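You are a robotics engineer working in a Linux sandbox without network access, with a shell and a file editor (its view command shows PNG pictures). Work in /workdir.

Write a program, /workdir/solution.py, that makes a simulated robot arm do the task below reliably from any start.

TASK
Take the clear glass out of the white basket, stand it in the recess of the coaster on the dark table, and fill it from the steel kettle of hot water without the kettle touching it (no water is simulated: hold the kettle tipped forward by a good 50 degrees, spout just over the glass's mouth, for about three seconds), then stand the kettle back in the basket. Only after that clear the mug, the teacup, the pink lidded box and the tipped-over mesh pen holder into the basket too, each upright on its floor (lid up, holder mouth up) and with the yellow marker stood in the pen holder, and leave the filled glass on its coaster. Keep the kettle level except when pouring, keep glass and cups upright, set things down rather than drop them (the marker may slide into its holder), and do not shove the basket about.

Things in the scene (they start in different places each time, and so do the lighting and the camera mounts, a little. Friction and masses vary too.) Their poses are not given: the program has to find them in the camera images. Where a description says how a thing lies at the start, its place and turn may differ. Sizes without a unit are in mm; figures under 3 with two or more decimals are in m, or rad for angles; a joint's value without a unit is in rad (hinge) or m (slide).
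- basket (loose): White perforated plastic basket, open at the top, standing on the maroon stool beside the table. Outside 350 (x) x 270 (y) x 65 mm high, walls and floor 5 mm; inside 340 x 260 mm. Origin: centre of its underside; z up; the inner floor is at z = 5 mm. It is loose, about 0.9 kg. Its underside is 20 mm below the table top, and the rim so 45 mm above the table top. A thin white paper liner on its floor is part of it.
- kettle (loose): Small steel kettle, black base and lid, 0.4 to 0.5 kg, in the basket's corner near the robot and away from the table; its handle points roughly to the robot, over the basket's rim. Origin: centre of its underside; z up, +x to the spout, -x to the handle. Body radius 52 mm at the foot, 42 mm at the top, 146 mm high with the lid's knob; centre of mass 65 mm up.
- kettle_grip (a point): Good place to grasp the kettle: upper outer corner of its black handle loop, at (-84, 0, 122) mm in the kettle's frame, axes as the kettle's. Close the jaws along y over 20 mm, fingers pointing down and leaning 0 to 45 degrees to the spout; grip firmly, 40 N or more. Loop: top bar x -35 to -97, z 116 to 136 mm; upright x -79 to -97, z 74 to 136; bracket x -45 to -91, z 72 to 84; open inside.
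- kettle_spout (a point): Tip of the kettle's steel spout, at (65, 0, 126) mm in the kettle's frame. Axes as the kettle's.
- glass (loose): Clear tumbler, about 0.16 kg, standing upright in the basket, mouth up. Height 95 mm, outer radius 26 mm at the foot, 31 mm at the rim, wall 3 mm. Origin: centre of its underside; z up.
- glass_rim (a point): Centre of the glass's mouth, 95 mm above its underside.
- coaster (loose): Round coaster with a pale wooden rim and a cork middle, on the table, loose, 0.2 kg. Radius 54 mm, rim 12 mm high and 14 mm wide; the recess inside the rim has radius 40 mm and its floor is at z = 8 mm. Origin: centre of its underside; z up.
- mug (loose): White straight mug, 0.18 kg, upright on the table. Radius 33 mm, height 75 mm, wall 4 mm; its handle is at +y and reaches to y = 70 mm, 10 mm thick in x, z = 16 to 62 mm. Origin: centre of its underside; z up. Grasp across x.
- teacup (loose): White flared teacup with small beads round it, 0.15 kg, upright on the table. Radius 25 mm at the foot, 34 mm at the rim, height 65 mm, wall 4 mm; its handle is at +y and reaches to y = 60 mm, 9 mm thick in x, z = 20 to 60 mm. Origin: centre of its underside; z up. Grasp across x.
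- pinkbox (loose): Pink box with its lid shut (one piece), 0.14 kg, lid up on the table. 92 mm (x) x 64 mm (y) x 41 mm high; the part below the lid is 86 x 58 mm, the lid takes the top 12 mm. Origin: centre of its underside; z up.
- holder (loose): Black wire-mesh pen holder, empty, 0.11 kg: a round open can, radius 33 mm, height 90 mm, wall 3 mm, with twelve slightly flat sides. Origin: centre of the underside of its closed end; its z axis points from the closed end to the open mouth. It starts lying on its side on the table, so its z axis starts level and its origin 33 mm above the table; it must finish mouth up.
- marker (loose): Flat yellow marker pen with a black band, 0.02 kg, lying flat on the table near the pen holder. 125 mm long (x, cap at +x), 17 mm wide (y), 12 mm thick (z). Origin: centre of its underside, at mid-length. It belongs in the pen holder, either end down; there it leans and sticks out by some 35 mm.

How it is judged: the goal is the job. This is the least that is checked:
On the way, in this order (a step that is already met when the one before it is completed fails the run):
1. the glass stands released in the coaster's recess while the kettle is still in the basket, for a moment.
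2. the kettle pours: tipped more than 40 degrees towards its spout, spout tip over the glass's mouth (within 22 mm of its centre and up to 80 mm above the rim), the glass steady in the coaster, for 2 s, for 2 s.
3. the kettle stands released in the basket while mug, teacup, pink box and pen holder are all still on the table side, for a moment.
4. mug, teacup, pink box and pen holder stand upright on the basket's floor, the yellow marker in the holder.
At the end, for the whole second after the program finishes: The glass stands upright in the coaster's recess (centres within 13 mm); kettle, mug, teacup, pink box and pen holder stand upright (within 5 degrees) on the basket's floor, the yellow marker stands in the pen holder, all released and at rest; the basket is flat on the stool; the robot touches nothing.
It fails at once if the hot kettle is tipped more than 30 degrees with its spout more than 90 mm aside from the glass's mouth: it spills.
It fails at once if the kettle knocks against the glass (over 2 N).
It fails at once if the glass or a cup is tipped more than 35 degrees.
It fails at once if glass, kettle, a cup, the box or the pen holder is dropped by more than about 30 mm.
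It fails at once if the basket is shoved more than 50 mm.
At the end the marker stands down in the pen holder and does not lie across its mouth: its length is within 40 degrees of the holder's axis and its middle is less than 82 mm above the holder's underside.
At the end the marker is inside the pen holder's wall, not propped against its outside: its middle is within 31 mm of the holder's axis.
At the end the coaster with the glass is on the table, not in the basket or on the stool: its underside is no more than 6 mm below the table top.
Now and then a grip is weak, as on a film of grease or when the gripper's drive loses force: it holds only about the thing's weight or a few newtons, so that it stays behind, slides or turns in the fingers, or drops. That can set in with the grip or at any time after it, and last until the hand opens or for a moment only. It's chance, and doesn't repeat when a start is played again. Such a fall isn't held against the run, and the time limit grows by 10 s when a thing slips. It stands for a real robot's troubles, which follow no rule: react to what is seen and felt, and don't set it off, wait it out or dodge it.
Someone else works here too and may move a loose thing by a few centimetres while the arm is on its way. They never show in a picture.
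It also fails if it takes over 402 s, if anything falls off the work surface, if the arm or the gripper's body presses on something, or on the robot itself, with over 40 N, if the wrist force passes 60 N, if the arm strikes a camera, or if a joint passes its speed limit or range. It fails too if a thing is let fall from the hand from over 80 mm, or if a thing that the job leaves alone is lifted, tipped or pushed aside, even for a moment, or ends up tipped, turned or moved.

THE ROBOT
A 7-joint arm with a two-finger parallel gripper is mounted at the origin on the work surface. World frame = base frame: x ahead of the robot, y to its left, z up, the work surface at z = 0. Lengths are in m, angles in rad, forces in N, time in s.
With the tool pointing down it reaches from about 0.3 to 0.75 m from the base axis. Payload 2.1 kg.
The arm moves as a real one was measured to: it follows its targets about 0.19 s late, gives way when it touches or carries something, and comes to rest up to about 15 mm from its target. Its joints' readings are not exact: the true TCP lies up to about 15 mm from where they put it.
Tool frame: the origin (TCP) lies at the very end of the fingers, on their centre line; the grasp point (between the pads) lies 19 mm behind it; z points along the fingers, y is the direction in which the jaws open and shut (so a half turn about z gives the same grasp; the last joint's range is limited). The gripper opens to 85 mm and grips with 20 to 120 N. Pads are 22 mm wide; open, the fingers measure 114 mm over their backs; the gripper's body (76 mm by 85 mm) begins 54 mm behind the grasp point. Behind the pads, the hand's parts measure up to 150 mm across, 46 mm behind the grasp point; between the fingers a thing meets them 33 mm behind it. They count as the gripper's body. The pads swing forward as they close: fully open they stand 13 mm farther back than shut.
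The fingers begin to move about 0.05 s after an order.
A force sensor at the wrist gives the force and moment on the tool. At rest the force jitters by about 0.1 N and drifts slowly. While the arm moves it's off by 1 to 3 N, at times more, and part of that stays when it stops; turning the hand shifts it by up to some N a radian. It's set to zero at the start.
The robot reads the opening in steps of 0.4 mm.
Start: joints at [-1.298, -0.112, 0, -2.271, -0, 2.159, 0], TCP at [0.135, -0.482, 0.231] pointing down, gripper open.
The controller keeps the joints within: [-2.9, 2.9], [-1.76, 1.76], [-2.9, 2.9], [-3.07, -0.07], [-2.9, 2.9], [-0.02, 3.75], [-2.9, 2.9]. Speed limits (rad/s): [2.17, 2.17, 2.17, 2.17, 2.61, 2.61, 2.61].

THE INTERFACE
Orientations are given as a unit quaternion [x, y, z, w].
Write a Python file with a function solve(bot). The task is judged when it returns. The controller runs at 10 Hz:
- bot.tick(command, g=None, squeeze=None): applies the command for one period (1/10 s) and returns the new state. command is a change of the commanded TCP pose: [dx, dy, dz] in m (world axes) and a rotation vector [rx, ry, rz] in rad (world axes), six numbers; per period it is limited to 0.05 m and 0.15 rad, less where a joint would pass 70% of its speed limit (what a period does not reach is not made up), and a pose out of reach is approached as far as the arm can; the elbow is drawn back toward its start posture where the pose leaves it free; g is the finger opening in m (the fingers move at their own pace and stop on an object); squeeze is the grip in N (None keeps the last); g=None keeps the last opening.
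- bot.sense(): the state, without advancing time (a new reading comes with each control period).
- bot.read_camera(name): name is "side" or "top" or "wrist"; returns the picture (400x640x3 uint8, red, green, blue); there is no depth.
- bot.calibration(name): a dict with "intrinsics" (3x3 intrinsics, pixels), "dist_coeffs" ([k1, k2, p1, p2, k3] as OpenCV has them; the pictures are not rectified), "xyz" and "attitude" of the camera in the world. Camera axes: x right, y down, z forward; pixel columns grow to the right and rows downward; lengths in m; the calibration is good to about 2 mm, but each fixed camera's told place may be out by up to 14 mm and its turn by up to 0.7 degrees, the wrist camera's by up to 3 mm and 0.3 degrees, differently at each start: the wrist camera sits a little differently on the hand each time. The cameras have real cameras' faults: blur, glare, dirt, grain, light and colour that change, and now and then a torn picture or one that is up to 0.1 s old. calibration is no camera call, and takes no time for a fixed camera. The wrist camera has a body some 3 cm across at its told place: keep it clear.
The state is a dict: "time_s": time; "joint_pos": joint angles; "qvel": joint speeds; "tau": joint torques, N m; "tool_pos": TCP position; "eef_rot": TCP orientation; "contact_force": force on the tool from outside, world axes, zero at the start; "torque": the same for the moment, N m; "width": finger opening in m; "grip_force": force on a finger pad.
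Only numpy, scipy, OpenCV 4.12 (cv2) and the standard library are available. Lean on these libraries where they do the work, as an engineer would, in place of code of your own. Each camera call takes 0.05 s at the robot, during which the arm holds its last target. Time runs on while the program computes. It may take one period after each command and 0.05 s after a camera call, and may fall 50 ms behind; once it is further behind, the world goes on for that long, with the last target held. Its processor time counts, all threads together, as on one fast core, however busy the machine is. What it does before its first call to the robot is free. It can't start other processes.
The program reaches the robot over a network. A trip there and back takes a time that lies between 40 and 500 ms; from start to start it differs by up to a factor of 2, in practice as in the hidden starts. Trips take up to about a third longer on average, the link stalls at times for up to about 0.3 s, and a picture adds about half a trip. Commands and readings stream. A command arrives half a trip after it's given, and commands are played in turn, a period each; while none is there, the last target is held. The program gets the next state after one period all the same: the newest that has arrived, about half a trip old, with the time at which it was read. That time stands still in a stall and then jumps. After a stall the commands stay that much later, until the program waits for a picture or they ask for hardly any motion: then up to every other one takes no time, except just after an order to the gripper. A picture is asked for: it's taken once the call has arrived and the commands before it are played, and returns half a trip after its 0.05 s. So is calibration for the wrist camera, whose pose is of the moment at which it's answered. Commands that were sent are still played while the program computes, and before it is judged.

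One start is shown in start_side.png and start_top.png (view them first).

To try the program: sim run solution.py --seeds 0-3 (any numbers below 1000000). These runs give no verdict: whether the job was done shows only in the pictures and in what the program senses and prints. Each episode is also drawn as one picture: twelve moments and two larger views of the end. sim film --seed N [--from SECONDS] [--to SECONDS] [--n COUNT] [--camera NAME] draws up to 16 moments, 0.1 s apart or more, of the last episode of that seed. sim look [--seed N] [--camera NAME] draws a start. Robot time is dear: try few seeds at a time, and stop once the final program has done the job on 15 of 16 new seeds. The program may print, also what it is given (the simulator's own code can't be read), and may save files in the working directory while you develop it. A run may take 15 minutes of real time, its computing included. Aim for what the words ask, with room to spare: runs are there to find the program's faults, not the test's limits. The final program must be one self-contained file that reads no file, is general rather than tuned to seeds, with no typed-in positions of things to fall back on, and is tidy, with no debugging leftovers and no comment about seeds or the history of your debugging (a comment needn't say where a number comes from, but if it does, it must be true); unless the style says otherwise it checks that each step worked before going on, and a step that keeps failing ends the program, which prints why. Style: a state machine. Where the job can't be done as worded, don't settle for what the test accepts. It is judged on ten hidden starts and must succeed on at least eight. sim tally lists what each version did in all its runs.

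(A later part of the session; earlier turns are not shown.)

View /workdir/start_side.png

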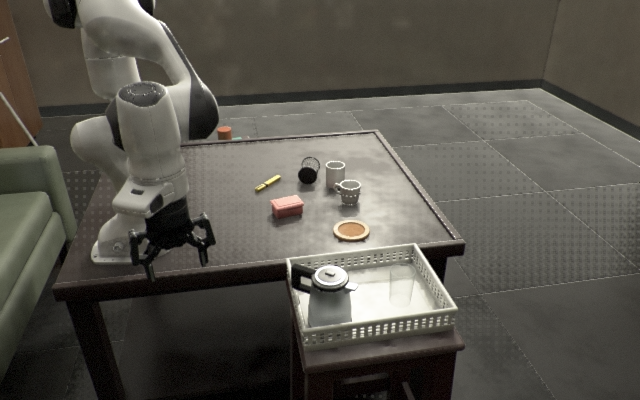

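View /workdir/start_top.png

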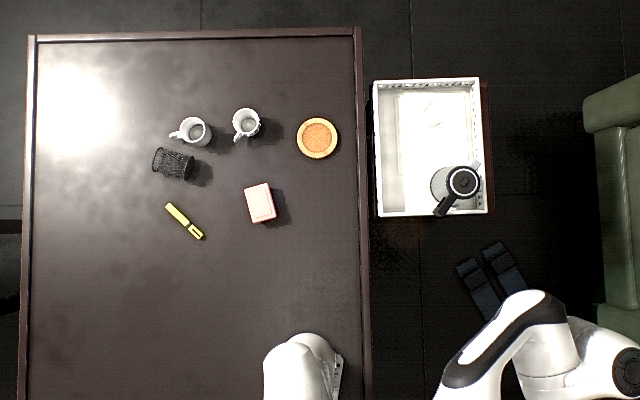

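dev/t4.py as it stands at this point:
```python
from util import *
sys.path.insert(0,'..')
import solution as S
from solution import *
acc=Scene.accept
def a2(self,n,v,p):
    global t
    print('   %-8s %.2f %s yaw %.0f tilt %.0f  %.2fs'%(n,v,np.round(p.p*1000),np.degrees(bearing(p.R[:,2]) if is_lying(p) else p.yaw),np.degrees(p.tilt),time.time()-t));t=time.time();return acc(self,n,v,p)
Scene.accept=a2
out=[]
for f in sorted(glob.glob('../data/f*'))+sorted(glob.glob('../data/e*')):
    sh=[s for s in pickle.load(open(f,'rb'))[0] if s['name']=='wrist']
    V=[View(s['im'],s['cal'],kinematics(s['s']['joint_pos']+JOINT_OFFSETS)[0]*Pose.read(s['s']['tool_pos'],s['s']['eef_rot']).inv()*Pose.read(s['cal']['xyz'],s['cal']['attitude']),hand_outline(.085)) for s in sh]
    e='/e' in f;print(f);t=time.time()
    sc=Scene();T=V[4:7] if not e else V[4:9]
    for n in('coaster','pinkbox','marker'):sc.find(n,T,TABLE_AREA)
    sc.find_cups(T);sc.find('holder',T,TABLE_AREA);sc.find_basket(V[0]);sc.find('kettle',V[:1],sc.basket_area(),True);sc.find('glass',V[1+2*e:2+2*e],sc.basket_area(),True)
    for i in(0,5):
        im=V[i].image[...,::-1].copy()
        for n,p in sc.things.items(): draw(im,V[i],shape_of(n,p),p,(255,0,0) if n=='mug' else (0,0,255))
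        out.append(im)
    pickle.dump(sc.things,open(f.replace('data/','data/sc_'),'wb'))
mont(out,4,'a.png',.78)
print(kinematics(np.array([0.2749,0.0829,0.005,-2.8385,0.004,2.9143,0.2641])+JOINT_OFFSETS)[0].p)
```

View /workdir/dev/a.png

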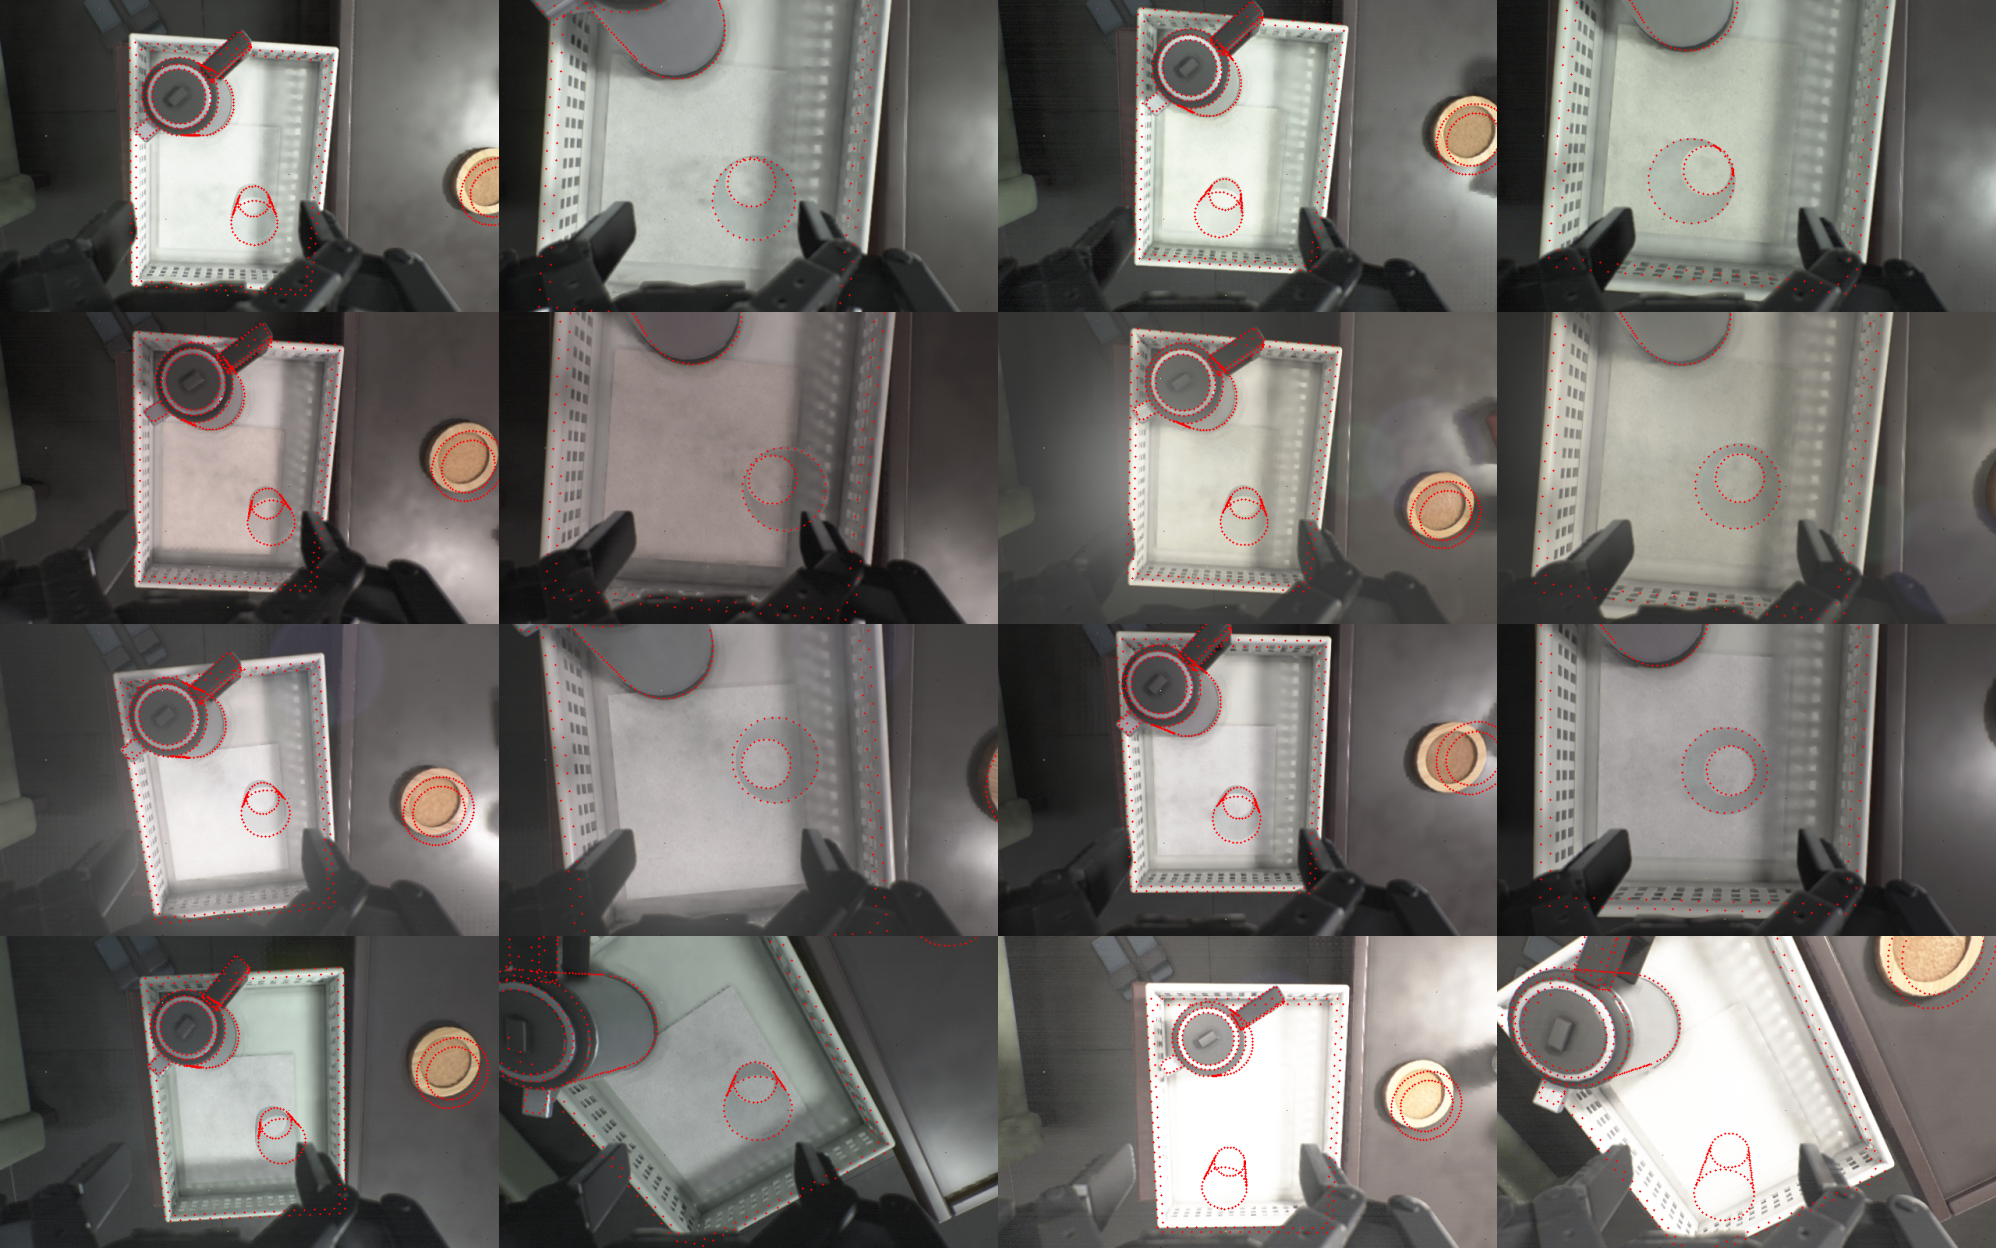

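```bash
cd /workdir/dev; sed -i 's/(10, 95))$/(10, 95)).tolist()/' vision.py; cat vision.py robot.py task.py > ../solution.py; OMP_NUM_THREADS=1 python3 t4.py
```

View /workdir/dev/a.png

```text
../data/f319035.pkl
   coaster  0.76 [599.  62.  -0.] yaw 0 tilt 0  0.32s
   pinkbox  0.53 [642. 305.  -0.] yaw 11 tilt 0  1.33s
   marker   0.65 [427. 313.  -1.] yaw 70 tilt 0  1.08s
   mug      0.63 [450. 191.  -1.] yaw -55 tilt 0  2.92s
   teacup   0.54 [613. 203.   0.] yaw 53 tilt 0  0.00s
   holder   0.62 [551. 371.  32.] yaw 54 tilt 90  2.80s
   basket   0.72 [ 550. -353.  -23.] yaw -6 tilt 0  0.43s
   kettle   0.65 [ 450. -395.  -17.] yaw -52 tilt 0  0.39s
   glass    0.53 [ 615. -321.  -17.] yaw 0 tilt 0  0.16s
../data/f323091.pkl
   coaster  0.78 [514.  23.  -2.] yaw 0 tilt 0  0.33s
   pinkbox  0.58 [585. 124.  -2.] yaw 162 tilt 0  0.89s
   marker   0.67 [381. 328.  -1.] yaw 42 tilt 0  0.83s
   mug      0.61 [631. 261.   0.] yaw -3 tilt 0  1.74s
   teacup   0.56 [456. 119.  -2.] yaw 29 tilt 0  0.00s
   holder   0.49 [466. 262.  32.] yaw -141 tilt 90  1.64s
   basket   0.83 [ 523. -337.  -17.] yaw -7 tilt 0  0.47s
   kettle   0.61 [ 421. -379.  -18.] yaw -52 tilt 0  0.42s
   glass    0.72 [ 598. -363.  -14.] yaw 0 tilt 0  0.14s
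../data/f330445.pkl
   coaster  0.75 [536.  13.  -0.] yaw 0 tilt 0  0.29s
   pinkbox  0.56 [686. 159.   0.] yaw 127 tilt 0  0.88s
   marker   0.65 [352. 338.  -1.] yaw 55 tilt 0  0.77s
   mug      0.61 [627. 268.   0.] yaw -60 tilt 0  1.74s
   teacup   0.49 [419. 165.   0.] yaw 60 tilt 0  0.00s
   holder   0.56 [503. 342.  33.] yaw -97 tilt 90  1.55s
   basket   0.80 [ 536. -343.  -16.] yaw -6 tilt 0  0.38s
   kettle   0.60 [ 423. -378.  -17.] yaw -58 tilt 0  0.51s
   glass    0.57 [ 599. -297.  -18.] yaw 0 tilt 0  0.14s
../data/f334781.pkl
   coaster  0.73 [611. -15.   0.] yaw 0 tilt 0  0.30s
   pinkbox  0.64 [502.  97.  -3.] yaw 26 tilt 0  1.15s
   marker   0.55 [339. 283.   1.] yaw 65 tilt 0  0.98s
   mug      0.49 [634. 138.  -0.] yaw 20 tilt 0  1.76s
   teacup   0.57 [662. 289.   0.] yaw 32 tilt 0  0.00s
   holder   0.58 [516. 368.  33.] yaw 57 tilt 90  1.62s
   basket   0.77 [ 535. -346.  -16.] yaw -7 tilt 0  0.37s
   kettle   0.60 [ 423. -386.  -17.] yaw -61 tilt 0  0.35s
   glass    0.66 [ 597. -331.  -16.] yaw 0 tilt 0  0.14s
../data/f335923.pkl
   coaster  0.72 [586. -30.   2.] yaw 0 tilt 0  0.32s
   pinkbox  0.70 [475. 130.  -0.] yaw 10 tilt 0  0.92s
   marker   0.62 [390. 316.  -0.] yaw 60 tilt 0  0.75s
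   mug      0.57 [601. 331.   1.] yaw 57 tilt 0  1.82s
   teacup   0.57 [647. 156.   2.] yaw -5 tilt 0  0.00s
   holder   0.51 [510. 269.  32.] yaw 36 tilt 90  1.57s
   basket   0.75 [ 549. -348.  -22.] yaw 3 tilt 0  0.39s
   kettle   0.66 [ 446. -408.  -16.] yaw -53 tilt 0  0.37s
   glass    0.73 [ 569. -304.  -17.] yaw 0 tilt 0  0.14s
../data/f346880.pkl
   coaster  0.76 [506.  18.   2.] yaw 0 tilt 0  0.31s
   pinkbox  0.77 [475. 128.   0.] yaw 145 tilt 0  1.40s
   marker   0.56 [367. 300.  -0.] yaw 60 tilt 0  1.29s
   mug      0.53 [657. 232.   3.] yaw -17 tilt 0  2.18s
   teacup   0.50 [580. 376.   1.] yaw 42 tilt 0  0.00s
   holder   0.64 [489. 302.  32.] yaw 59 tilt 90  1.64s
   basket   0.70 [ 513. -354.  -21.] yaw -3 tilt 0  0.47s
   kettle   0.63 [ 412. -410.  -17.] yaw -49 tilt 0  0.43s
   glass    0.71 [ 575. -338.  -16.] yaw 0 tilt 0  0.12s
../data/e316338.pkl
   coaster  0.71 [495. -34.   2.] yaw 0 tilt 0  0.44s
   pinkbox  0.70 [522. 134.   0.] yaw 136 tilt 0  1.28s
   marker   0.57 [326. 353.   1.] yaw 80 tilt 0  1.80s
   mug      0.52 [587. 363.  -1.] yaw 59 tilt 0  3.43s
   teacup   0.46 [683. 151.   2.] yaw -43 tilt 0  0.00s
   holder   0.45 [457. 337.  33.] yaw -139 tilt 90  2.65s
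   basket   0.79 [ 535. -344.  -17.] yaw 0 tilt 0  0.35s
   kettle   0.63 [ 434. -411.  -18.] yaw -44 tilt 0  0.34s
   glass    0.76 [ 581. -307.  -14.] yaw 0 tilt 0  0.15s
../data/e343739.pkl
   coaster  0.60 [544. -68.   2.] yaw 0 tilt 0  0.47s
   pinkbox  0.14 [ 594. -124.   -0.] yaw 44 tilt 0  1.38s
   marker   0.32 [358. 338.  -0.] yaw 62 tilt 0  1.28s
   mug      0.49 [593. 169.   2.] yaw 25 tilt 0  2.95s
   teacup   0.40 [497.  81.   2.] yaw 53 tilt 0  0.00s
   holder   0.48 [543. 366.  32.] yaw -132 tilt 90  2.94s
   basket   0.78 [ 550. -344.  -16.] yaw -3 tilt 0  0.30s
   kettle   0.61 [ 448. -384.  -17.] yaw -60 tilt 0  0.34s
   glass    0.58 [ 643. -383.  -15.] yaw 0 tilt 0  0.13s
[0.3435 0.0904 0.002 ]
```

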